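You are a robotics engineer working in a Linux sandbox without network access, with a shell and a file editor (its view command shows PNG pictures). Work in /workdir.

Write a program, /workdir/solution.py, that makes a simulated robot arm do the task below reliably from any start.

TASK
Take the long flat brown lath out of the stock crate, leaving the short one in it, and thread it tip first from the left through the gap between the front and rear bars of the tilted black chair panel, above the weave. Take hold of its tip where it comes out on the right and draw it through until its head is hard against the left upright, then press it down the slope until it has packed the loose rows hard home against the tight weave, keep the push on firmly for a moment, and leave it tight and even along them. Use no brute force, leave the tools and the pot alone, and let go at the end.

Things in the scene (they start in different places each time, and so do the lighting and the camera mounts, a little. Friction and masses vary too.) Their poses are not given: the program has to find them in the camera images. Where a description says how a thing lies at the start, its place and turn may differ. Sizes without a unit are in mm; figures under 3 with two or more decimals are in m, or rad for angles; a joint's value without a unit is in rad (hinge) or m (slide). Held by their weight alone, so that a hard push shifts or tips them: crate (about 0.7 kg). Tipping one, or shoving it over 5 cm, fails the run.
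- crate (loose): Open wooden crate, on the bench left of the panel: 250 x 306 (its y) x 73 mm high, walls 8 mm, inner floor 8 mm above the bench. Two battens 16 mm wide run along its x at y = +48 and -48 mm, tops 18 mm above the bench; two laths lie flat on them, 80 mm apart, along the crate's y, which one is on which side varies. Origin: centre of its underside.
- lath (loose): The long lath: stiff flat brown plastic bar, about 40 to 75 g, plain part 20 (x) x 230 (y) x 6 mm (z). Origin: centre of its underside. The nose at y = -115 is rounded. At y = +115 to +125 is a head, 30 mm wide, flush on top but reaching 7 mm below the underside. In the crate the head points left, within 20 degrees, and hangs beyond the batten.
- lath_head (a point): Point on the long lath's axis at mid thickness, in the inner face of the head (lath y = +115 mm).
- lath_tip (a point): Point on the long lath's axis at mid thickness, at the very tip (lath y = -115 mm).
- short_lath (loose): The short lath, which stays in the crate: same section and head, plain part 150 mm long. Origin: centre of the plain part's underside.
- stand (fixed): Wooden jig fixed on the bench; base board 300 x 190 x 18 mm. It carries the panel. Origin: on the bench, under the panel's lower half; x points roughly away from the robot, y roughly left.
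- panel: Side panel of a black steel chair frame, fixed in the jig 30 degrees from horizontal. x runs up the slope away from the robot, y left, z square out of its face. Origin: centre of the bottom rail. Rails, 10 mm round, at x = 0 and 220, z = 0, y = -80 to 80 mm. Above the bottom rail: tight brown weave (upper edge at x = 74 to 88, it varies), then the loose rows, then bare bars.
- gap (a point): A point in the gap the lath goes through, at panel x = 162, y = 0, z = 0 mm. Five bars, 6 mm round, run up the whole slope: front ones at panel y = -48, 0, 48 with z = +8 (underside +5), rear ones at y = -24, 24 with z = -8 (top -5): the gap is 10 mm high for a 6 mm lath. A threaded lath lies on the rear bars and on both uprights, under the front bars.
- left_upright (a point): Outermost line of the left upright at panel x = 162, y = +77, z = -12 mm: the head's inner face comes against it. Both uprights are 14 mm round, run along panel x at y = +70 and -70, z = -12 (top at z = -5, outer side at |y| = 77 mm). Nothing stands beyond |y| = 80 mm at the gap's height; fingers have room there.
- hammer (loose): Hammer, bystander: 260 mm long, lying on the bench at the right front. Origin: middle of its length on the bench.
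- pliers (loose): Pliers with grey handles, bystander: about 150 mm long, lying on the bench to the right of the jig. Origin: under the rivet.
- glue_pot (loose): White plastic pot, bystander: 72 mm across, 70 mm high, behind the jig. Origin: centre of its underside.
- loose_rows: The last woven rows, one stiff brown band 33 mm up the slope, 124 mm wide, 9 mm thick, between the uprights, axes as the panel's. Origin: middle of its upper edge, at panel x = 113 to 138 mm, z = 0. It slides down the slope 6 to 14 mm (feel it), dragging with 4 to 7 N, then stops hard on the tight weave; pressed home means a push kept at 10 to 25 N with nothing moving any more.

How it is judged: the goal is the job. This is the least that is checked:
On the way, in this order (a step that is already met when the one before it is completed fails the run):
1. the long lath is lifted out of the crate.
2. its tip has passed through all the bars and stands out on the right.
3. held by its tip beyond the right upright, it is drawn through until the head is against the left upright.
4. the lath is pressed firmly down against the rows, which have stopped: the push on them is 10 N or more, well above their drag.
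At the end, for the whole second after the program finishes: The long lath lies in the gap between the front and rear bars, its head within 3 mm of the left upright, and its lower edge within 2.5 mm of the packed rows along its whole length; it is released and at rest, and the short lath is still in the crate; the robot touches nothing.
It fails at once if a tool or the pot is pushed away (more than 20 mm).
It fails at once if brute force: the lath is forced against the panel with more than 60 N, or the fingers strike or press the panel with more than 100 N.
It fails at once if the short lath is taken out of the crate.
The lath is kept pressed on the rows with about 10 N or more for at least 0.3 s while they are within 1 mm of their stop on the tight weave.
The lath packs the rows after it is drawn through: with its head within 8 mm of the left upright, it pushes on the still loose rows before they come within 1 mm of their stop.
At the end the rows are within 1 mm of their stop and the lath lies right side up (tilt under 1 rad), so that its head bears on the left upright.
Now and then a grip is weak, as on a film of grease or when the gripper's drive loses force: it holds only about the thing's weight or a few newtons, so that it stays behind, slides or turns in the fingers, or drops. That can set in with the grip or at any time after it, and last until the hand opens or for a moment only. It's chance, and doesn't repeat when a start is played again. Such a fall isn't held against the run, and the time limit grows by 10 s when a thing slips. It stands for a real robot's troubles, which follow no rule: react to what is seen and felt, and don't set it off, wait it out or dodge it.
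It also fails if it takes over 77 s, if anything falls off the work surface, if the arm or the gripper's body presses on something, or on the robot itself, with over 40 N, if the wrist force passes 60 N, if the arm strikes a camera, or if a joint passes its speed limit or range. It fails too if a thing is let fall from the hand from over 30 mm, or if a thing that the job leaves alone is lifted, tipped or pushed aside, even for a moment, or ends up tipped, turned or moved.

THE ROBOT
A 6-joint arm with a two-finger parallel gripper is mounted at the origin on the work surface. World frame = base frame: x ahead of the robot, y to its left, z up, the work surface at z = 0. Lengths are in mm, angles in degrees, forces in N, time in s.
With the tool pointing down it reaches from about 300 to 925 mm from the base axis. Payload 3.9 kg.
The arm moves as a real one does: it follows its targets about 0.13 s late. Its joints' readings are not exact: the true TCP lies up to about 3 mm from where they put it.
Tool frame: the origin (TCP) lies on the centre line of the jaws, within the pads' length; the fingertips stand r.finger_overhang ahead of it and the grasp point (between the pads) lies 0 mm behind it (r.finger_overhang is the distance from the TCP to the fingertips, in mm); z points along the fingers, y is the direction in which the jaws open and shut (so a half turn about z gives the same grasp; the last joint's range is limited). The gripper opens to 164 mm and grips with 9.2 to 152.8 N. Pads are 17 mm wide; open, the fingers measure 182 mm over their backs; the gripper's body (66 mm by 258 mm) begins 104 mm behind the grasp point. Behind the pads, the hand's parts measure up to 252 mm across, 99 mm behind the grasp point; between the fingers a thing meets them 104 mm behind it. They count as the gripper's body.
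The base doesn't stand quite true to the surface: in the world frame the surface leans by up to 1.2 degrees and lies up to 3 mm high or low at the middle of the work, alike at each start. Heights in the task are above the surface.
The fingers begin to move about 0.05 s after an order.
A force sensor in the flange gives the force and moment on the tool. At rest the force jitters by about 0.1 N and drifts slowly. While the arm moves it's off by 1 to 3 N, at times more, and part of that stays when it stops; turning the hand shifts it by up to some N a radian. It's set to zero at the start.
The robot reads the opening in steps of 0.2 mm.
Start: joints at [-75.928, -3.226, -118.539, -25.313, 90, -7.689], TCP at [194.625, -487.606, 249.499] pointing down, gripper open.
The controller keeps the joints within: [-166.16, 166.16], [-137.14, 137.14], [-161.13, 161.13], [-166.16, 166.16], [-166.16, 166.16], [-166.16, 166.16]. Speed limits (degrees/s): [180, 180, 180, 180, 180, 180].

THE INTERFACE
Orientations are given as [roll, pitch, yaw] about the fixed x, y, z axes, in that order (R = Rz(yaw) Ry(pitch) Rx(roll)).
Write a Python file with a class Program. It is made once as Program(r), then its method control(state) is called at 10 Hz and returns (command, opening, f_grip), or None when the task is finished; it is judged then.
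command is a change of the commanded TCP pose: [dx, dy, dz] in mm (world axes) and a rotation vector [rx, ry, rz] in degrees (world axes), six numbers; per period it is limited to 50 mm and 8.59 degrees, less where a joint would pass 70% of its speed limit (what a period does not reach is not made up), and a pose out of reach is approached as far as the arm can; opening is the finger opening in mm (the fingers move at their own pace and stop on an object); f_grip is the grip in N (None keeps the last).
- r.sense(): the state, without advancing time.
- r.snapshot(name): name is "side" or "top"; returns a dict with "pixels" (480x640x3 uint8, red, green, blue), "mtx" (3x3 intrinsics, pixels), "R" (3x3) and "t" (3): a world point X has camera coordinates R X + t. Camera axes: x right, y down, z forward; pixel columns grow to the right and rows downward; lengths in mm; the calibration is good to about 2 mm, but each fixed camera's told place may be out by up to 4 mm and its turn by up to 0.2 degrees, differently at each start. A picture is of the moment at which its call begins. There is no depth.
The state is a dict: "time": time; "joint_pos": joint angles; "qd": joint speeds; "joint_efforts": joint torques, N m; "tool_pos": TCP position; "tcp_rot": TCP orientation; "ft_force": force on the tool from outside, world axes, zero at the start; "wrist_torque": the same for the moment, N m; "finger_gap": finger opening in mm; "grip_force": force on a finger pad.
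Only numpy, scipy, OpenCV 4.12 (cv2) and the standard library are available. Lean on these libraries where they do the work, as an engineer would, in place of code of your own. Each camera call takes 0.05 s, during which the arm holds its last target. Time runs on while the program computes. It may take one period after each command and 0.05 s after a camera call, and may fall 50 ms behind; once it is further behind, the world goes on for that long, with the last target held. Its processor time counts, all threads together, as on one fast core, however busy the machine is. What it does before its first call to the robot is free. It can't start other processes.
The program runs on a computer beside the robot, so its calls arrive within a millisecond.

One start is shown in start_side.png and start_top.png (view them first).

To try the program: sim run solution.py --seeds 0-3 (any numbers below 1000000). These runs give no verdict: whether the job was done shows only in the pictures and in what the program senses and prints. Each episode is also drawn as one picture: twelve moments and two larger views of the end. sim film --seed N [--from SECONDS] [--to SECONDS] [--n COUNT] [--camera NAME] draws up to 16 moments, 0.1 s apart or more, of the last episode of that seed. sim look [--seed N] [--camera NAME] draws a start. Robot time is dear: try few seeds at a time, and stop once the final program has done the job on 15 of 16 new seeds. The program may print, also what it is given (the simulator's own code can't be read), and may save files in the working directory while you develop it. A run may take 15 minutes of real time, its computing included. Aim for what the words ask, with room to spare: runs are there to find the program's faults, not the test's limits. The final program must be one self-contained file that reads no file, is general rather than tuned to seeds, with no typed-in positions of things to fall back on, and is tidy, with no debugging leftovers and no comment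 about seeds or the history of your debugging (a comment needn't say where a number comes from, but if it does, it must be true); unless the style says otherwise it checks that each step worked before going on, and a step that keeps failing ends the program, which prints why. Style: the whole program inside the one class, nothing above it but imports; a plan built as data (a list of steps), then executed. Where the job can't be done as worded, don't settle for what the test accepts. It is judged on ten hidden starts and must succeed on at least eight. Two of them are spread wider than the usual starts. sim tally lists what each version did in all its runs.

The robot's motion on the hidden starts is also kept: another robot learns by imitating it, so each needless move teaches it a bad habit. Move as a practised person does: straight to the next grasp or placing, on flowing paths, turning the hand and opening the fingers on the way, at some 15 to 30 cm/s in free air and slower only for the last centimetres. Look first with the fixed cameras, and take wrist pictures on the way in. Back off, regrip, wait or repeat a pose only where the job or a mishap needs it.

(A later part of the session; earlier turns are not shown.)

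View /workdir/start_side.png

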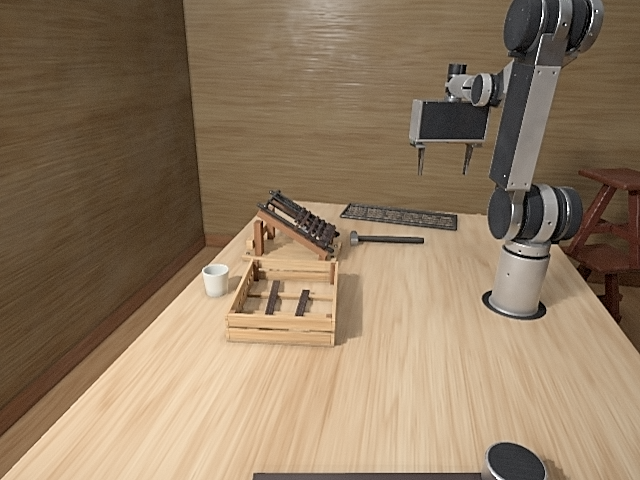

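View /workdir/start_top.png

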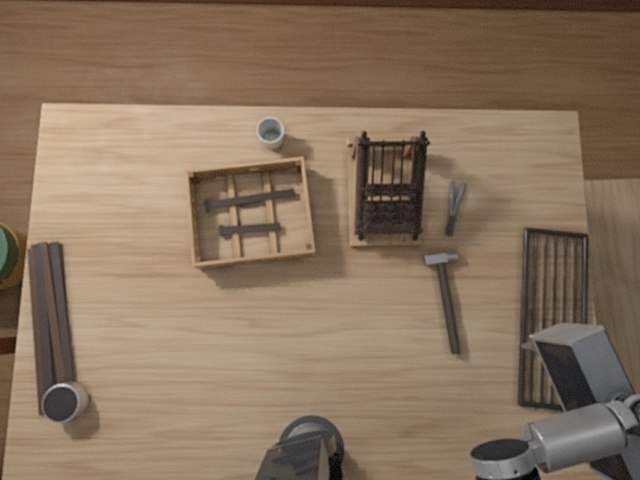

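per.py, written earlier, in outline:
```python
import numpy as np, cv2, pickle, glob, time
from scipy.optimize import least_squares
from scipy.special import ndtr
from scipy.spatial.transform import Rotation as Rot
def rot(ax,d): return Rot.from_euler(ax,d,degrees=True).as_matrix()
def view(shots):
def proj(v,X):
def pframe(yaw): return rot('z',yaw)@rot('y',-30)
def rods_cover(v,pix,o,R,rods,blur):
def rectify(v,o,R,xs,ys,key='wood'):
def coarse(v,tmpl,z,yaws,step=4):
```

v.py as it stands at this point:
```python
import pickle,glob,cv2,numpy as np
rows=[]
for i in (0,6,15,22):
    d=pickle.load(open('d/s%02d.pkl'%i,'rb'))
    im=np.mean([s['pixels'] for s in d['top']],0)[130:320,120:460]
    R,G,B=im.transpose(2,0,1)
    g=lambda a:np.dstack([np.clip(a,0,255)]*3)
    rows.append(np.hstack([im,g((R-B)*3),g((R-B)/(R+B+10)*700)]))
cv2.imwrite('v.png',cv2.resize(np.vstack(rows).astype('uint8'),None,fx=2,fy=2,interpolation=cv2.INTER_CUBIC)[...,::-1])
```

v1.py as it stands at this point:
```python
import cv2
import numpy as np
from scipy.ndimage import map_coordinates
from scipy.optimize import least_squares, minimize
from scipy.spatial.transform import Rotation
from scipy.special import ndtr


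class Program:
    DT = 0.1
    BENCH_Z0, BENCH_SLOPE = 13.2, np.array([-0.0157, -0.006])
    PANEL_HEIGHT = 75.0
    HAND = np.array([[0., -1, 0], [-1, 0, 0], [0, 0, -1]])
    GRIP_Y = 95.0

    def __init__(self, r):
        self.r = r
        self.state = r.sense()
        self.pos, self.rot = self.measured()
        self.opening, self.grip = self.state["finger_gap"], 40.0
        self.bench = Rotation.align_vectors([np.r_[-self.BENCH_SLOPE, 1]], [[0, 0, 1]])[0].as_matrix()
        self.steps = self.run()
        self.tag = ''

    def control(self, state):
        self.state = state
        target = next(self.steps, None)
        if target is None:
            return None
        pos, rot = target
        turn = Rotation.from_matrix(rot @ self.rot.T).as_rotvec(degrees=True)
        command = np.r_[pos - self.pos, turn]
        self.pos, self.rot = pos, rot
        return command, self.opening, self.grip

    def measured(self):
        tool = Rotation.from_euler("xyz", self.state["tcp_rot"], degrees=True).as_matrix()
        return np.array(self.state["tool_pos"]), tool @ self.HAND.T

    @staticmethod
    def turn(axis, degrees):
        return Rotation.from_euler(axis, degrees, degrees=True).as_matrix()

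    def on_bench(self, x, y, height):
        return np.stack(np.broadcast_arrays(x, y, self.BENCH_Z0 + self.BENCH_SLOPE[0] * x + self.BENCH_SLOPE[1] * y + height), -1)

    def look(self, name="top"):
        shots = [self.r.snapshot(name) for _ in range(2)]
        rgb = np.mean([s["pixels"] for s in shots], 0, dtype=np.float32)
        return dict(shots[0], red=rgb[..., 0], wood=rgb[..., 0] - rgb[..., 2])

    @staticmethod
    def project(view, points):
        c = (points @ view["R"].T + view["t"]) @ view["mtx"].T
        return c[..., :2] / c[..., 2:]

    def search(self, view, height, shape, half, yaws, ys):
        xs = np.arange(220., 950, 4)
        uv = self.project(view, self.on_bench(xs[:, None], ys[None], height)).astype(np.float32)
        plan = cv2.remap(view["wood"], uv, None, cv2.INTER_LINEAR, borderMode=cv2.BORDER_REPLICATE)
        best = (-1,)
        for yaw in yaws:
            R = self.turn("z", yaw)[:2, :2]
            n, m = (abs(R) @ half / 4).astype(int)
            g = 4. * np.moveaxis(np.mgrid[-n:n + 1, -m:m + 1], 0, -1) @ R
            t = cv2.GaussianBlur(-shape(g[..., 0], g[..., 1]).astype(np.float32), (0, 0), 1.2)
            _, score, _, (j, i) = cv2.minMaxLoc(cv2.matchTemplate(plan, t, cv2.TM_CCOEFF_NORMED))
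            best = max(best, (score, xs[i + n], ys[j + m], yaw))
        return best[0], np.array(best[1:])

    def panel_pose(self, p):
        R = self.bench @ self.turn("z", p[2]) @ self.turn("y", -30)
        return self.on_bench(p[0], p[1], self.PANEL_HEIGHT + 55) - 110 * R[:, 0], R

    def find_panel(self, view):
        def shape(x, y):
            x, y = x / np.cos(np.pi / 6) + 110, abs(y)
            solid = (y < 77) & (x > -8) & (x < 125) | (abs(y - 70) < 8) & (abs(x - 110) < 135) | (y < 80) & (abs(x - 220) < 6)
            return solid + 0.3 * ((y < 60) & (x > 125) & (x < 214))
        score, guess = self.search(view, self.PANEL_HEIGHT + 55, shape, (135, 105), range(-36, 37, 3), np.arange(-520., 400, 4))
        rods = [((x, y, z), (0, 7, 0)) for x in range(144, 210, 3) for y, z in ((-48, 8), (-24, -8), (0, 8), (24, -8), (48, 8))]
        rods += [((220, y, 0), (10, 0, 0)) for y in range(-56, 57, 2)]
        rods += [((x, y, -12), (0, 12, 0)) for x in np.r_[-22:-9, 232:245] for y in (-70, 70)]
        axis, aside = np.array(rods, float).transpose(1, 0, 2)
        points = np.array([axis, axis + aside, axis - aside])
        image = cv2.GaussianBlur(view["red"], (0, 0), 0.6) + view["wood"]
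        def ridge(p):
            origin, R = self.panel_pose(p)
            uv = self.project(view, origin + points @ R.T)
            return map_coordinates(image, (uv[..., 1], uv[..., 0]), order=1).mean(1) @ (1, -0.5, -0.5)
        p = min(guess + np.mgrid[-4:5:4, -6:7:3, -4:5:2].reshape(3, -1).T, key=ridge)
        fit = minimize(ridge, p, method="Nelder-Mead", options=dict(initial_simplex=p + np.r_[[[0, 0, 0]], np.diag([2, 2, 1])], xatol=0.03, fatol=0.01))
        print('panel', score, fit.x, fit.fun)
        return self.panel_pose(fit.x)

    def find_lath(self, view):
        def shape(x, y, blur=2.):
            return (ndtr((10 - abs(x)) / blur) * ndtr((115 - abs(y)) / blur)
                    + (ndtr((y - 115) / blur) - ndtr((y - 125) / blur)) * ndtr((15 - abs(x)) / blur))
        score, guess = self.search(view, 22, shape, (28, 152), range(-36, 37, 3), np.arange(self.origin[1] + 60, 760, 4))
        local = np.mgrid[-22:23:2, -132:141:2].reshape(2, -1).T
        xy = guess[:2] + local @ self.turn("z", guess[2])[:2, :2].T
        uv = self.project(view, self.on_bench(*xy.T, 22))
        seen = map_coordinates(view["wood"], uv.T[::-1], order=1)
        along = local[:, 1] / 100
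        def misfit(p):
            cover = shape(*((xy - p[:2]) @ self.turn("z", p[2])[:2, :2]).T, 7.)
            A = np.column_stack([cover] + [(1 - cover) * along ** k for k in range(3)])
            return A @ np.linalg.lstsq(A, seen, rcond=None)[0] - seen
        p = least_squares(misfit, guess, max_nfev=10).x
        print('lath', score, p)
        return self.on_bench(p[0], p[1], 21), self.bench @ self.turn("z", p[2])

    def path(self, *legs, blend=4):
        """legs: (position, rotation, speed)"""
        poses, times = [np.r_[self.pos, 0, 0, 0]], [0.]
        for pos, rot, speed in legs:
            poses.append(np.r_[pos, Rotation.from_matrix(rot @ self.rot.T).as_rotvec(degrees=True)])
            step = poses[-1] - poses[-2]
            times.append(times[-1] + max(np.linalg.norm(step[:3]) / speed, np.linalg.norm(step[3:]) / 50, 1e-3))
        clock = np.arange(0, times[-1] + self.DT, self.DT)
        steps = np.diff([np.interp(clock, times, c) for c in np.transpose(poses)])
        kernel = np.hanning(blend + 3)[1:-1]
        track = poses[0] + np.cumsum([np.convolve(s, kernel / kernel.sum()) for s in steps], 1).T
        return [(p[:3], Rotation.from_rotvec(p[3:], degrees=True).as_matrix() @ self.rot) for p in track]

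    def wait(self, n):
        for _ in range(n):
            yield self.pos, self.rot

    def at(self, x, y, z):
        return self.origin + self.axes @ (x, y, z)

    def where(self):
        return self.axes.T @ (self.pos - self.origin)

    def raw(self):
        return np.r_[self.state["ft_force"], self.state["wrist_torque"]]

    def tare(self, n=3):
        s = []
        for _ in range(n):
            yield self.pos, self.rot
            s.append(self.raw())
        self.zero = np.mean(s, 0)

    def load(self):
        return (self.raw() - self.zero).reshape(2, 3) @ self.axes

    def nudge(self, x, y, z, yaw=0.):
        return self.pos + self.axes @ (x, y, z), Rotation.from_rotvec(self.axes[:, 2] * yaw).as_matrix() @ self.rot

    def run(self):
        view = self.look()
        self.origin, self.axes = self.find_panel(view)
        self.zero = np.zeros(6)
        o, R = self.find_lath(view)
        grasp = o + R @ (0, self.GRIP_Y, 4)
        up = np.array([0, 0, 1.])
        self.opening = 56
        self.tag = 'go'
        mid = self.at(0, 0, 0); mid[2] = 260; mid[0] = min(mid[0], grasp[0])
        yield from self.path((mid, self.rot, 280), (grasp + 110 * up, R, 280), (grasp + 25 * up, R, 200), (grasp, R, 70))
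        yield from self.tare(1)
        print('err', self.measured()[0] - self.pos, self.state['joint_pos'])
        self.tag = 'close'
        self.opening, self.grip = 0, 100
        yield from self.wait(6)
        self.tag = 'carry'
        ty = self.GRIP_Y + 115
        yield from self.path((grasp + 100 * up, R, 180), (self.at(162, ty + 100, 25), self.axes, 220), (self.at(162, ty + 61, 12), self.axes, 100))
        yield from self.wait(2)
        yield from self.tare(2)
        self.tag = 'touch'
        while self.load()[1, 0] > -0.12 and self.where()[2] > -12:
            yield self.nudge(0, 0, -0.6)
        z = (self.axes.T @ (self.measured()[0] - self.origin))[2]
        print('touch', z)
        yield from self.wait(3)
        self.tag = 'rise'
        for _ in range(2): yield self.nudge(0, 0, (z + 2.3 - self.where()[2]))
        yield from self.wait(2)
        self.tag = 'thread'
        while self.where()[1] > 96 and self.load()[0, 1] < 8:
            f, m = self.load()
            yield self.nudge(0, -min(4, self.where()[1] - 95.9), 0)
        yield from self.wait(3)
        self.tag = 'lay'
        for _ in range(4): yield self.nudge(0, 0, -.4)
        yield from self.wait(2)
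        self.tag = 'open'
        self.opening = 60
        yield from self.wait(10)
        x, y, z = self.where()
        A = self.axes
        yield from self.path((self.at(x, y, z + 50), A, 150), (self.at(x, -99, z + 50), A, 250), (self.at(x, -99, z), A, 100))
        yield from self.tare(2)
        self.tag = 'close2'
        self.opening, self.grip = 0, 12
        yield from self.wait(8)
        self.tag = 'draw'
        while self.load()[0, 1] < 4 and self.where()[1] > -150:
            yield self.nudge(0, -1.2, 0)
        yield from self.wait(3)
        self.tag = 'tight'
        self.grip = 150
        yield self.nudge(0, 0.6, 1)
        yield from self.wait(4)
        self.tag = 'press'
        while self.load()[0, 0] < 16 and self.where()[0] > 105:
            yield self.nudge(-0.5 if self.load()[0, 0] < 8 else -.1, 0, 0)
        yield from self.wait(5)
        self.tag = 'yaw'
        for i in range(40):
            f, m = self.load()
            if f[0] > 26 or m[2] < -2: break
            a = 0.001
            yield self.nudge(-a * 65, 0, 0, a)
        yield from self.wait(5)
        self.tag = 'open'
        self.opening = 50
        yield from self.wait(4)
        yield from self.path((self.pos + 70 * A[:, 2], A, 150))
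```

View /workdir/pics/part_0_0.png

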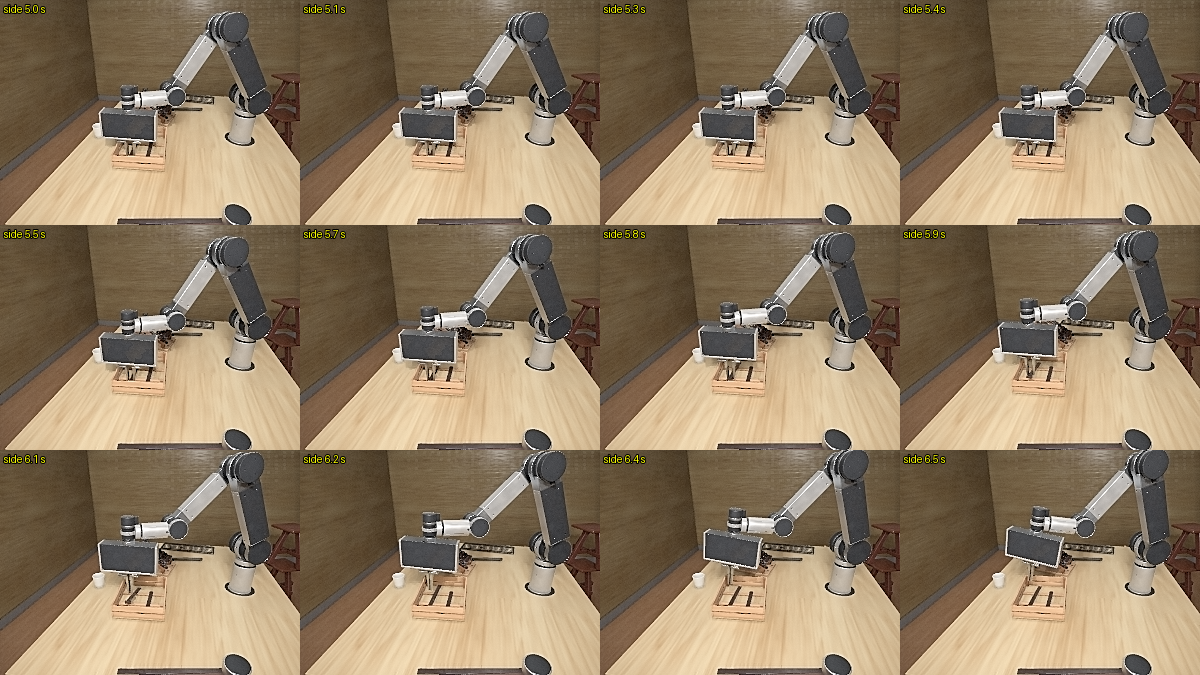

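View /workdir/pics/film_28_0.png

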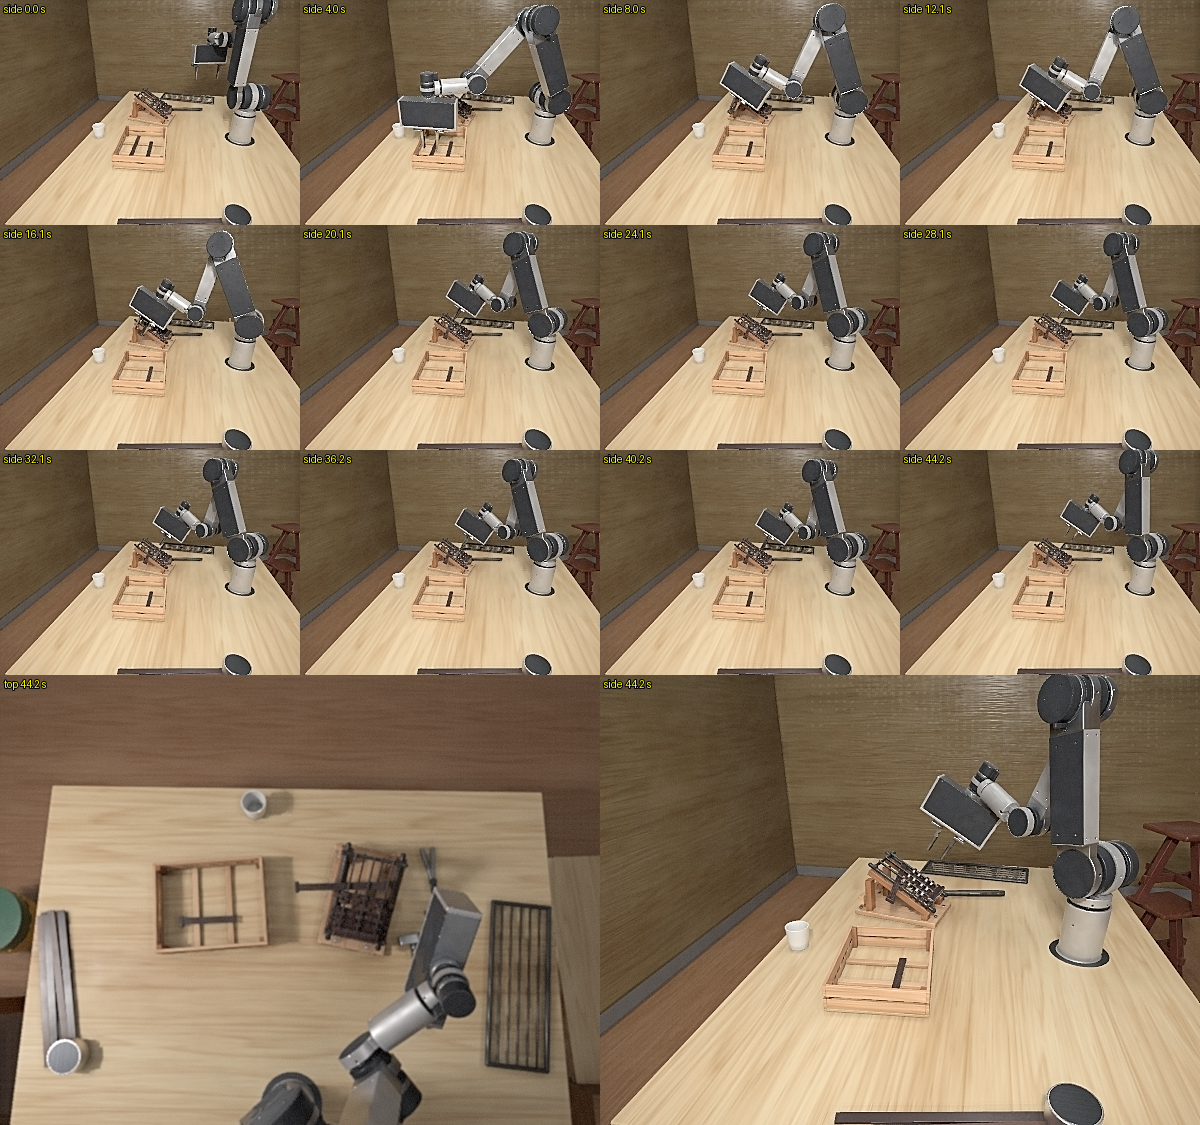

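```bash
cd /workdir; python3 - <<'E'
s=open('v1.py').read()
a=s.index("        self.tag = 'touch'");b=s.index("        self.tag = 'open'")
s=s[:a]+'''        self.tag = 'touch'
        zs, fs = [], []
        while len(fs) < 5 or np.mean(fs[-2:]) - np.mean(fs[1:5]) < 1.5 and self.where()[2] > -14:
            yield self.nudge(0, 0, -1)
            zs.append((self.axes.T @ (self.measured()[0] - self.origin))[2]); fs.append(self.load()[0, 2])
        zs = np.array(zs)
        fit = least_squares(lambda p: p[0] + p[1] * np.maximum(p[2] - zs, 0) - fs, (0, .3, zs[-1] + 5)).x
        print('touch', fit)
        self.tag = 'rise'
        yield from self.path((self.at(*self.where()[:2], fit[2] + 1.5), self.axes, 40), blend=2)
        self.tag = 'thread'
        while self.where()[1] > 96 and self.load()[0, 1] < 8:
            f, m = self.load()
            yield self.nudge(0, -min(5, self.where()[1] - 95.9), 0)
        yield from self.wait(3)
        import pickle; pickle.dump([view, self.look(), self.origin, self.axes], open('d/thr.pkl', 'wb'))
        self.tag = 'lay'
        while self.load()[0, 2] < 2: yield self.nudge(0, 0, -.4)
        yield from self.wait(2)
'''+s[b:]
s=s.replace("self.opening, self.grip = 0, 100","self.opening, self.grip = 0, 150").replace("self.at(162,","self.at(147,")
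s=s.replace("""        yield from self.wait(10)
""","""        yield from self.wait(10)
        pickle.dump([view, self.look(), self.origin, self.axes], open('d/thr2.pkl', 'wb'))
""")
s=s.replace("range(40)","range(45)").replace("a = 0.001","a = 0.002")
open('v1.py','w').write(s)
E
cat v1.py logtail.py > dev.py; sim run dev.py --seeds 0; awk 'NR>80 && ($2!=t || NR%2==0){print} {t=$2}' $(ls d/log_* | tail -1)
```

```text
seed 0: ran (35.3 s)
  peaks (forces smoothed over 0.04 s; joint_speed as a share of its limit): {'wrist_N': 18.99, 'joint_speed': 0.34}
  printed:
    panel 0.7451962232589722 [ 540.58159196 -182.72036284  -11.34206957] -55.84245300292969
    lath 0.8530212640762329 [576.45869519 228.19778452   2.25728635]
    d/log_1799217821076.txt
    err [-0.10899255  0.287935    0.73462262] [  23.32243987   34.4835276  -111.91639148  -55.43549849   90.01077866
      111.03815489]
    touch [0.3232337  0.24306558 2.7771498 ]
seed 0 drawn, picture: /workdir/pics/film_29_0.png
1 run
  8.1 touch    p  147.15  271.00  12.15 a -0.02 -0.00  0.00 f   0.2   0.2   0.0 m  0.00  0.00  0.00 gap  18.2 150.0
  8.2 touch    p  147.07  270.95  11.96 a -0.02  0.00  0.00 f   0.0  -0.4   0.2 m  0.01 -0.02 -0.00 gap  18.2 150.0
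  8.4 touch    p  146.17  270.75  10.04 a -0.04  0.09  0.01 f  -0.5  -1.0   0.5 m -0.02  0.01 -0.01 gap  18.2 150.0
  8.6 touch    p  146.65  270.78   8.18 a -0.04  0.05  0.00 f  -0.2  -1.0   0.2 m -0.02 -0.00 -0.01 gap  18.2 150.0
  8.8 touch    p  146.95  270.86   6.24 a -0.03  0.02  0.00 f  -0.2  -0.9   0.2 m -0.02  0.00 -0.01 gap  18.2 150.0
  9.0 touch    p  147.07  270.89   4.27 a -0.03  0.01 -0.00 f  -0.4  -1.3   0.6 m -0.03 -0.00 -0.01 gap  18.2 150.0
  9.2 touch    p  147.14  270.88   2.30 a -0.03  0.00 -0.00 f  -0.4  -1.2   0.4 m -0.04 -0.01  0.00 gap  18.2 150.0
  9.4 touch    p  147.18  270.89   0.33 a -0.03 -0.00 -0.00 f  -0.3  -0.7   0.8 m -0.06  0.01 -0.03 gap  18.2 150.0
  9.6 touch    p  147.25  270.91  -1.63 a -0.03 -0.01 -0.00 f  -0.2  -0.8   1.6 m -0.11  0.04 -0.02 gap  18.2 150.0
  9.8 rise     p  147.18  270.89  -3.65 a -0.03 -0.01 -0.00 f  -0.4  -0.5   1.9 m -0.17  0.02 -0.03 gap  18.2 150.0
 10.0 rise     p  147.45  270.89  -3.92 a -0.02 -0.03 -0.01 f  -1.3  -0.7   1.3 m -0.18  0.19 -0.13 gap  18.2 150.0
 10.2 rise     p  147.79  270.55   1.24 a -0.01 -0.03 -0.02 f  -0.6  -1.1  -0.2 m -0.05  0.01 -0.01 gap  18.2 150.0
 10.3 thread   p  147.66  270.69   3.26 a  0.01 -0.03 -0.02 f   0.1  -1.3   0.0 m -0.04  0.01 -0.00 gap  18.2 150.0
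 10.4 thread   p  147.32  270.35   4.11 a  0.00 -0.01 -0.04 f  -0.2   0.4   0.3 m  0.10 -0.01 -0.00 gap  18.2 150.0
 10.6 thread   p  146.82  262.26   4.21 a -0.03  0.04  0.03 f   0.3  -0.5   0.1 m -0.00  0.01 -0.00 gap  18.2 150.0
 10.8 thread   p  147.02  252.03   4.29 a -0.04  0.02  0.01 f  -0.6  -0.9   0.1 m -0.01 -0.01  0.01 gap  18.2 150.0
 11.0 thread   p  147.09  241.94   4.31 a -0.03  0.01 -0.00 f  -0.3  -0.4  -0.8 m -0.01  0.01 -0.00 gap  18.2 150.0
 11.2 thread   p  147.15  231.92   4.35 a -0.03  0.00 -0.00 f  -0.9  -0.3  -0.2 m -0.01  0.01  0.00 gap  18.2 150.0
 11.4 thread   p  147.13  221.95   4.34 a -0.03  0.00 -0.00 f  -0.3  -0.7   0.1 m -0.01  0.01 -0.01 gap  18.2 150.0
 11.6 thread   p  147.18  211.94   4.37 a -0.03 -0.00 -0.00 f  -0.6  -0.6   0.5 m -0.01 -0.00  0.00 gap  18.2 150.0
 11.8 thread   p  147.14  201.90   4.33 a -0.03  0.01 -0.00 f   0.0  -0.2  -0.1 m  0.00 -0.01  0.01 gap  18.2 150.0
 12.0 thread   p  147.12  191.93   4.34 a -0.03  0.01 -0.00 f  -0.4  -0.9  -0.4 m -0.02  0.01  0.01 gap  18.2 150.0
 12.2 thread   p  147.12  181.94   4.34 a -0.03  0.01 -0.00 f  -0.1  -0.5   0.3 m -0.01  0.01 -0.01 gap  18.2 150.0
 12.4 thread   p  147.18  171.94   4.35 a -0.03  0.00 -0.00 f  -1.1  -0.5   0.0 m -0.00  0.02 -0.00 gap  18.2 150.0
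 12.6 thread   p  147.12  161.94   4.33 a -0.03  0.01 -0.00 f   0.2  -0.1   0.0 m  0.01  0.01  0.01 gap  18.2 150.0
 12.8 thread   p  147.13  151.91   4.34 a -0.03  0.00 -0.00 f  -0.3  -0.0  -0.1 m  0.01  0.00  0.01 gap  18.2 150.0
 13.0 thread   p  147.11  141.98   4.33 a -0.02  0.01 -0.00 f   0.0  -0.6  -0.1 m -0.00 -0.01 -0.00 gap  18.2 150.0
 13.2 thread   p  147.15  131.94   4.34 a -0.03  0.00 -0.00 f  -0.2  -0.6   0.3 m -0.02  0.00 -0.00 gap  18.2 150.0
 13.4 thread   p  147.17  121.93   4.37 a -0.03 -0.00 -0.00 f  -0.8  -0.4   0.3 m -0.01  0.02 -0.00 gap  18.2 150.0
 13.6 thread   p  147.13  111.93   4.34 a -0.03  0.00 -0.00 f  -0.3  -0.7  -0.1 m -0.01 -0.02 -0.01 gap  18.2 150.0
 13.8 thread   p  147.12  101.91   4.35 a -0.03  0.01 -0.01 f  -0.2  -0.9   0.5 m -0.00 -0.01  0.02 gap  18.2 150.0
 14.0 thread   p  147.16   96.18   4.36 a -0.04 -0.00 -0.02 f  -0.5  -0.4   0.4 m -0.05  0.01 -0.00 gap  18.2 150.0
 14.1 lay      p  147.15   95.98   4.36 a -0.02  0.00 -0.01 f  -0.7  -0.3   0.6 m -0.01  0.02 -0.00 gap  18.2 150.0
 14.3 lay      p  147.17   95.99   4.40 a -0.02 -0.01  0.00 f  -0.6  -0.2   0.2 m  0.00  0.02  0.00 gap  18.2 150.0
 14.5 lay      p  147.10   95.97   4.09 a -0.02 -0.02  0.00 f  -0.4  -0.3   0.4 m -0.01  0.00 -0.01 gap  18.2 150.0
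 14.7 lay      p  146.61   95.94   2.92 a -0.02  0.04  0.00 f  -0.3  -0.9   0.1 m -0.02  0.01 -0.01 gap  18.2 150.0
 14.9 lay      p  146.92   95.88   2.05 a -0.02  0.02  0.00 f  -0.5  -1.1   0.2 m -0.03  0.00 -0.01 gap  18.2 150.0
 15.1 lay      p  147.07   95.88   1.25 a -0.02  0.01  0.01 f  -0.8  -0.3   1.9 m -0.01  0.17 -0.02 gap  18.2 150.0
 15.3 lay      p  147.14   95.86   0.72 a -0.02 -0.02  0.00 f  -3.8   0.9   8.9 m  0.31  0.94 -0.09 gap  18.2 150.0
 15.4 open     p  147.15   95.84   0.65 a -0.02 -0.03  0.00 f  -4.3   1.0   9.6 m  0.30  1.03 -0.10 gap  18.2 150.0
 15.5 open     p  147.33   95.81   0.61 a -0.02 -0.04  0.00 f   0.0  -0.7   0.9 m  0.02 -0.08  0.02 gap  21.7   0.0
 15.7 open     p  147.38   95.80   0.47 a -0.02 -0.04  0.00 f  -0.2  -1.2   0.9 m -0.06 -0.06  0.03 gap  49.0   0.0
 15.9 open     p  147.40   95.84   0.48 a -0.02 -0.04  0.01 f  -0.0  -1.2   0.6 m -0.06 -0.08  0.02 gap  59.9   0.0
 16.1 open     p  147.26   95.85   0.39 a -0.02 -0.01 -0.00 f   0.3  -0.8   0.8 m -0.07 -0.07  0.01 gap  59.9   0.0
 16.3 open     p  147.21   95.80   0.34 a -0.02 -0.00 -0.01 f  -0.1  -1.1   0.5 m -0.06 -0.08  0.01 gap  59.9   0.0
 16.6 open     p  147.02   95.76   0.21 a -0.03  0.03 -0.01 f  -0.2  -1.0   0.6 m -0.06 -0.06  0.03 gap  59.9   0.0
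 16.8 open     p  147.44   95.99   6.14 a -0.03  0.02 -0.01 f   0.1  -0.8  -1.0 m -0.06 -0.06  0.02 gap  59.9   0.0
 17.0 open     p  147.68   94.36  26.69 a -0.05 -0.01  0.01 f   0.1  -0.3   0.3 m  0.03 -0.10  0.01 gap  59.9   0.0
 17.2 open     p  148.06   76.40  45.16 a -0.03 -0.07  0.05 f   0.1   0.4   0.9 m  0.11 -0.06  0.02 gap  59.9   0.0
 17.4 open     p  146.96   35.07  49.71 a -0.05  0.07  0.03 f  -1.2  -0.3   0.7 m -0.00 -0.03  0.02 gap  59.9   0.0
 17.6 open     p  146.61  -14.12  49.82 a -0.04  0.13  0.00 f  -0.7  -0.2  -0.5 m -0.04 -0.07  0.01 gap  59.9   0.0
 17.8 open     p  147.21  -61.81  49.66 a -0.09  0.04  0.01 f   0.4  -1.4   1.3 m -0.15 -0.09  0.03 gap  59.9   0.0
 18.0 open     p  146.93  -91.38  41.31 a -0.06  0.07 -0.02 f  -0.5  -1.5   1.4 m -0.21 -0.06  0.02 gap  59.9   0.0
 18.2 open     p  146.72  -98.58  23.82 a -0.01  0.06  0.01 f  -0.8  -2.2   0.5 m -0.12 -0.06  0.02 gap  59.9   0.0
 18.4 open     p  146.63  -99.08   7.50 a  0.03  0.06 -0.02 f   0.1  -0.9   0.2 m -0.07 -0.07  0.02 gap  59.9   0.0
 18.6 open     p  146.92  -99.09   1.12 a -0.00  0.02 -0.01 f  -0.2  -0.9   0.9 m -0.08 -0.09  0.02 gap  59.9   0.0
 18.8 close2   p  147.24  -99.11   0.55 a -0.03 -0.01  0.01 f  -0.2   0.0  -0.1 m  0.01  0.00  0.00 gap  59.9   0.0
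 19.0 close2   p  147.16  -99.11   0.43 a -0.03 -0.00 -0.00 f  -0.2  -0.5   0.4 m  0.00  0.04  0.01 gap  43.8   0.1
 19.2 close2   p  147.07  -99.14   0.37 a -0.03  0.01 -0.00 f  -0.1  -0.0   0.5 m  0.01  0.09  0.03 gap  20.2  11.6
 19.4 close2   p  147.15  -99.12   0.40 a -0.03  0.00  0.00 f  -0.4  -0.2   0.7 m  0.02  0.10  0.03 gap  20.2  11.6
 19.6 draw     p  147.08  -99.13   0.34 a -0.03  0.01  0.00 f  -0.1   0.1   0.6 m  0.02  0.09  0.05 gap  20.2  11.6
 19.8 draw     p  147.50  -99.79   0.51 a -0.07 -0.03  0.01 f  -0.0   0.7   0.3 m  0.06  0.07  0.04 gap  20.2  11.6
 20.0 draw     p  147.35 -102.18   0.41 a -0.05 -0.01  0.02 f   0.1   0.7   0.2 m  0.07  0.06  0.03 gap  20.2  11.6
 20.2 draw     p  147.23 -104.81   0.39 a -0.04 -0.01  0.00 f   0.3   0.5   0.2 m  0.10  0.07  0.03 gap  20.2  11.6
 20.4 draw     p  147.15 -107.27   0.38 a -0.04  0.00 -0.00 f   0.1   0.3   0.4 m  0.09  0.05  0.04 gap  20.2  11.6
 20.6 draw     p  147.11 -109.65   0.35 a -0.03  0.00 -0.00 f   0.6   0.7   0.0 m  0.13  0.06  0.04 gap  20.2  11.6
 20.8 draw     p  147.13 -112.03   0.36 a -0.03  0.00 -0.00 f   0.2   0.7   0.4 m  0.12  0.06  0.04 gap  20.2  11.6
 21.0 draw     p  147.12 -114.48   0.36 a -0.03  0.00 -0.00 f  -0.2   0.6   0.7 m  0.13  0.06  0.03 gap  20.2  11.6
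 21.2 draw     p  147.13 -116.85   0.35 a -0.03  0.00 -0.00 f   0.1   0.9   0.8 m  0.12  0.06  0.03 gap  20.2  11.6
 21.4 draw     p  147.14 -119.25   0.35 a -0.03  0.00 -0.00 f   0.3   1.3   0.6 m  0.12  0.06  0.04 gap  20.2  11.6
 21.6 draw     p  147.14 -121.65   0.36 a -0.03  0.00 -0.00 f   0.4   0.8   0.0 m  0.13  0.06  0.03 gap  20.2  11.6
 21.8 draw     p  147.14 -124.05   0.32 a -0.02  0.00 -0.00 f   0.4   1.2   0.1 m  0.15  0.04  0.02 gap  20.2  11.6
 22.0 draw     p  147.15 -126.44   0.36 a -0.03  0.00 -0.00 f   0.0   0.9   0.8 m  0.14  0.03  0.01 gap  20.2  11.5
 22.2 draw     p  147.10 -128.80   0.31 a -0.02  0.01 -0.00 f   0.1   0.9   0.1 m  0.15  0.03 -0.01 gap  20.2  11.5
 22.4 draw     p  147.14 -131.31   0.36 a -0.03  0.00 -0.00 f   0.1   1.2   0.4 m  0.16  0.01 -0.01 gap  20.2  11.5
 22.6 draw     p  147.16 -133.66   0.38 a -0.03 -0.00 -0.01 f   0.1   0.9   0.4 m  0.14  0.00 -0.02 gap  20.2  11.5
 22.8 draw     p  147.14 -136.02   0.34 a -0.02  0.00 -0.00 f   0.4   1.4  -0.1 m  0.18 -0.01 -0.02 gap  20.2  11.5
 23.0 draw     p  147.11 -138.44   0.34 a -0.02  0.00 -0.01 f   0.5   0.5   0.5 m  0.13 -0.04 -0.04 gap  20.2  11.4
 23.2 draw     p  147.28 -139.65   0.16 a  0.15 -0.04  0.03 f  -1.3   7.3   2.4 m  1.92  0.32  0.04 gap  20.2  11.7
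 23.4 draw     p  147.31 -139.94  -0.11 a  0.28 -0.05  0.05 f  -1.1   9.7   2.3 m  2.51  0.34  0.04 gap  20.2  11.7
 23.5 tight    p  147.33 -139.94  -0.09 a  0.29 -0.05  0.05 f  -1.1   9.8   2.2 m  2.52  0.36  0.04 gap  20.2  11.7
 23.6 tight    p  147.38 -140.90   0.07 a  0.18 -0.04  0.04 f   0.8   4.0  -0.1 m  1.11 -0.12 -0.25 gap  18.4 147.9
 23.8 tight    p  147.47 -141.92   1.00 a -0.01 -0.02  0.04 f   0.2   2.6   0.3 m  0.82  0.06 -0.04 gap  18.4 148.1
 24.0 press    p  147.40 -142.08   1.30 a -0.05 -0.01  0.01 f  -0.3   1.8  -0.0 m  0.66  0.06 -0.04 gap  18.4 148.1
 24.2 press    p  146.56 -142.02   1.24 a -0.04  0.04 -0.03 f   1.1   0.9  -0.1 m  0.39 -0.12 -0.16 gap  18.4 147.9
 24.4 press    p  145.81 -142.10   1.60 a -0.09  0.01 -0.06 f   1.6   0.8   0.1 m  0.44 -0.26 -0.24 gap  18.4 147.9
 24.6 press    p  145.04 -141.96   1.81 a -0.09 -0.02 -0.02 f   1.5   1.3   0.5 m  0.41 -0.23 -0.22 gap  18.4 147.9
 24.8 press    p  143.94 -141.94   1.64 a -0.07 -0.02 -0.02 f   1.6   1.1   0.8 m  0.26 -0.36 -0.33 gap  18.4 147.8
 25.0 press    p  143.01 -141.99   1.59 a -0.07 -0.03 -0.03 f   2.7  -0.5   0.5 m  0.02 -0.65 -0.53 gap  18.4 147.6
 25.2 press    p  141.99 -141.98   1.53 a -0.06 -0.03 -0.04 f   4.0  -1.3   0.3 m -0.20 -0.96 -0.74 gap  18.4 147.5
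 25.4 press    p  141.07 -141.99   1.58 a -0.06 -0.04 -0.04 f   5.4  -2.2   0.3 m -0.35 -1.26 -0.94 gap  18.4 147.5
 25.6 press    p  139.89 -141.85   1.45 a -0.04 -0.02 -0.02 f   5.5  -2.3   0.4 m -0.36 -1.28 -0.95 gap  18.4 147.5
 25.8 press    p  138.78 -141.77   1.39 a -0.04 -0.00 -0.01 f   5.2  -2.4   0.9 m -0.43 -1.26 -0.93 gap  18.4 147.5
 26.0 press    p  137.71 -141.76   1.33 a -0.03  0.01 -0.01 f   5.7  -2.1   0.9 m -0.43 -1.26 -0.93 gap  18.4 147.5
 26.2 press    p  136.77 -141.71   1.36 a -0.03 -0.00 -0.00 f   5.2  -2.6   0.6 m -0.40 -1.25 -0.92 gap  18.4 147.5
 26.4 press    p  135.73 -141.73   1.35 a -0.03  0.00 -0.00 f   5.2  -2.4   0.6 m -0.42 -1.24 -0.94 gap  18.4 147.5
 26.6 press    p  134.71 -141.70   1.33 a -0.03  0.01 -0.00 f   5.0  -2.7   0.6 m -0.43 -1.24 -0.94 gap  18.4 147.5
 26.8 press    p  133.74 -141.70   1.35 a -0.03  0.00  0.00 f   5.2  -2.8   0.3 m -0.44 -1.23 -0.93 gap  18.4 147.5
 27.0 press    p  132.74 -141.71   1.35 a -0.03  0.00 -0.01 f   5.0  -2.1   0.7 m -0.41 -1.24 -0.93 gap  18.4 147.5
 27.2 press    p  131.73 -141.69   1.34 a -0.03  0.00 -0.00 f   5.2  -2.4   0.4 m -0.41 -1.25 -0.93 gap  18.4 147.5
 27.4 press    p  130.76 -141.71   1.36 a -0.03  0.00 -0.00 f   5.8  -2.2   0.0 m -0.44 -1.29 -0.96 gap  18.4 147.5
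 27.6 press    p  129.89 -141.79   1.44 a -0.04 -0.02 -0.02 f   6.5  -2.5   0.5 m -0.53 -1.53 -1.13 gap  18.4 147.6
 27.8 press    p  129.11 -141.84   1.55 a -0.04 -0.04 -0.04 f   7.2  -2.8   0.5 m -0.61 -1.74 -1.31 gap  18.4 147.7
 28.0 press    p  128.35 -141.90   1.68 a -0.05 -0.08 -0.06 f   7.8  -3.1   0.7 m -0.69 -1.98 -1.47 gap  18.4 147.8
 28.2 press    p  127.53 -141.95   1.74 a -0.05 -0.09 -0.09 f   8.4  -3.3   0.2 m -0.75 -2.19 -1.62 gap  18.2 148.0
 28.4 press    p  127.07 -141.85   1.68 a -0.04 -0.08 -0.01 f   5.4  -2.2   0.5 m -0.47 -1.30 -0.97 gap  18.2 149.0
 28.6 press    p  126.07 -141.72   1.44 a -0.02 -0.02 -0.02 f   6.6  -2.3   0.1 m -0.51 -1.52 -1.11 gap  18.2 149.2
 28.8 press    p  125.32 -141.77   1.54 a -0.03 -0.05 -0.04 f   7.6  -2.3   0.3 m -0.53 -1.77 -1.29 gap  18.2 149.4
 29.0 press    p  124.56 -141.85   1.66 a -0.04 -0.08 -0.06 f   9.1  -2.8   0.1 m -0.65 -2.15 -1.46 gap  18.2 149.6
 29.2 press    p  124.32 -141.79   1.80 a -0.03 -0.13 -0.06 f  10.4  -3.4  -0.2 m -0.72 -2.56 -1.52 gap  18.2 149.8
 29.4 press    p  124.26 -141.77   1.86 a -0.03 -0.15 -0.06 f  10.9  -3.4  -0.6 m -0.71 -2.71 -1.56 gap  18.2 149.8
 29.6 press    p  124.17 -141.79   1.92 a -0.03 -0.17 -0.06 f  11.4  -3.5  -0.9 m -0.78 -2.89 -1.57 gap  18.2 149.8
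 29.8 press    p  124.08 -141.80   1.97 a -0.03 -0.18 -0.05 f  11.9  -3.6  -0.8 m -0.79 -3.03 -1.58 gap  18.2 149.9
 30.0 press    p  124.05 -141.83   2.03 a -0.03 -0.20 -0.05 f  12.4  -3.4  -1.2 m -0.81 -3.18 -1.60 gap  18.2 149.9
 30.2 press    p  123.96 -141.82   2.09 a -0.03 -0.21 -0.05 f  13.0  -3.5  -1.4 m -0.85 -3.34 -1.62 gap  18.2 149.9
 30.4 press    p  123.91 -141.82   2.13 a -0.03 -0.23 -0.05 f  13.9  -3.6  -1.5 m -0.88 -3.51 -1.65 gap  18.2 150.0
 30.6 press    p  123.84 -141.80   2.20 a -0.03 -0.25 -0.05 f  14.7  -4.0  -1.6 m -0.90 -3.66 -1.67 gap  18.2 150.0
 30.8 press    p  123.76 -141.79   2.25 a -0.03 -0.27 -0.05 f  14.8  -3.8  -1.8 m -0.92 -3.81 -1.69 gap  18.2 150.0
 31.0 press    p  123.74 -141.80   2.31 a -0.03 -0.29 -0.04 f  15.6  -4.1  -1.4 m -0.94 -3.96 -1.72 gap  18.2 150.1
 31.2 press    p  123.64 -141.76   2.33 a -0.02 -0.30 -0.04 f  16.2  -3.6  -1.5 m -0.90 -4.08 -1.73 gap  18.2 150.1
 31.4 press    p  123.61 -141.77   2.38 a -0.02 -0.31 -0.04 f  16.4  -4.0  -1.8 m -0.97 -4.17 -1.74 gap  18.2 150.1
 31.6 press    p  123.62 -141.80   2.41 a -0.03 -0.31 -0.04 f  16.5  -4.1  -2.0 m -0.98 -4.17 -1.75 gap  18.2 150.1
 31.7 yaw      p  123.58 -141.76   2.38 a -0.02 -0.31 -0.04 f  16.5  -3.9  -2.0 m -0.97 -4.17 -1.74 gap  18.2 150.1
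 31.8 yaw      p  123.64 -141.83   2.42 a -0.03 -0.32 -0.02 f  16.6  -4.2  -1.8 m -0.95 -4.18 -1.77 gap  18.2 150.2
 32.0 yaw      p  123.61 -141.78   2.50 a -0.02 -0.34  0.15 f  17.7  -4.0  -2.2 m -1.02 -4.49 -1.91 gap  18.2 150.5
 32.2 yaw      p  123.62 -141.75   2.58 a -0.02 -0.38  0.36 f  18.7  -4.2  -2.2 m -1.03 -4.78 -2.09 gap  18.2 150.8
 32.4 yaw      p  123.64 -141.74   2.65 a -0.01 -0.40  0.47 f  19.0  -4.0  -2.5 m -1.07 -4.95 -2.17 gap  18.2 151.1
 32.6 yaw      p  123.61 -141.75   2.63 a -0.01 -0.40  0.48 f  19.1  -4.1  -2.3 m -1.07 -4.95 -2.18 gap  18.2 151.1
 32.7 open     p  123.60 -141.76   2.64 a -0.02 -0.40  0.48 f  19.3  -4.2  -2.6 m -1.07 -4.94 -2.18 gap  18.2 151.1
 32.8 open     p  121.49 -141.48   1.78 a  0.01 -0.14  0.80 f   0.6  -0.5  -0.7 m -0.11 -0.23  0.02 gap  21.5   0.7
 33.0 open     p  119.81 -141.20   1.01 a  0.03  0.06  0.67 f   0.4  -0.1   0.7 m -0.01 -0.01  0.01 gap  47.1   0.0
 33.2 open     p  119.59 -141.22   0.94 a  0.04  0.09  0.60 f   0.5  -0.2   0.3 m -0.00 -0.01  0.01 gap  49.9   0.0
 33.4 open     p  119.36 -141.73   6.82 a -0.02  0.15  0.44 f   0.2   0.1  -1.3 m -0.01 -0.01  0.01 gap  49.9   0.0
 33.6 open     p  120.01 -141.92  28.48 a -0.04  0.09  0.29 f   1.1  -0.3  -1.3 m -0.02 -0.02  0.01 gap  49.9   0.0
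 33.8 open     p  120.34 -142.00  54.81 a -0.07  0.04  0.10 f   1.4  -0.3   0.3 m -0.00 -0.03  0.01 gap  49.9   0.0
 34.0 open     p  120.45 -141.88  68.86 a -0.07  0.01  0.00 f   0.9  -0.4   0.3 m -0.01 -0.01  0.00 gap  49.9   0.0
```

```bash
cd /workdir; cat > v.py <<'E'
from per import *
ims=[]
for f in('d/thr.pkl','d/thr2.pkl'):
    v0,v,o,R=pickle.load(open(f,'rb'))
    ims.append(np.vstack([rectify(v,o,R,np.arange(270,-40,-.7),np.arange(200,-200,-.7),k)*g for k,g in(('red',1.3),('wood',3))]))
ims.append(np.vstack([rectify(v0,o,R,np.arange(270,-40,-.7),np.arange(200,-200,-.7),k)*g for k,g in(('red',1.3),('wood',3))]))
cv2.imwrite('v.png',np.hstack(ims).clip(0,255).astype('uint8'))
E
python3 v.py
```

View /workdir/v.png

View /workdir/pics/film_29_0.png

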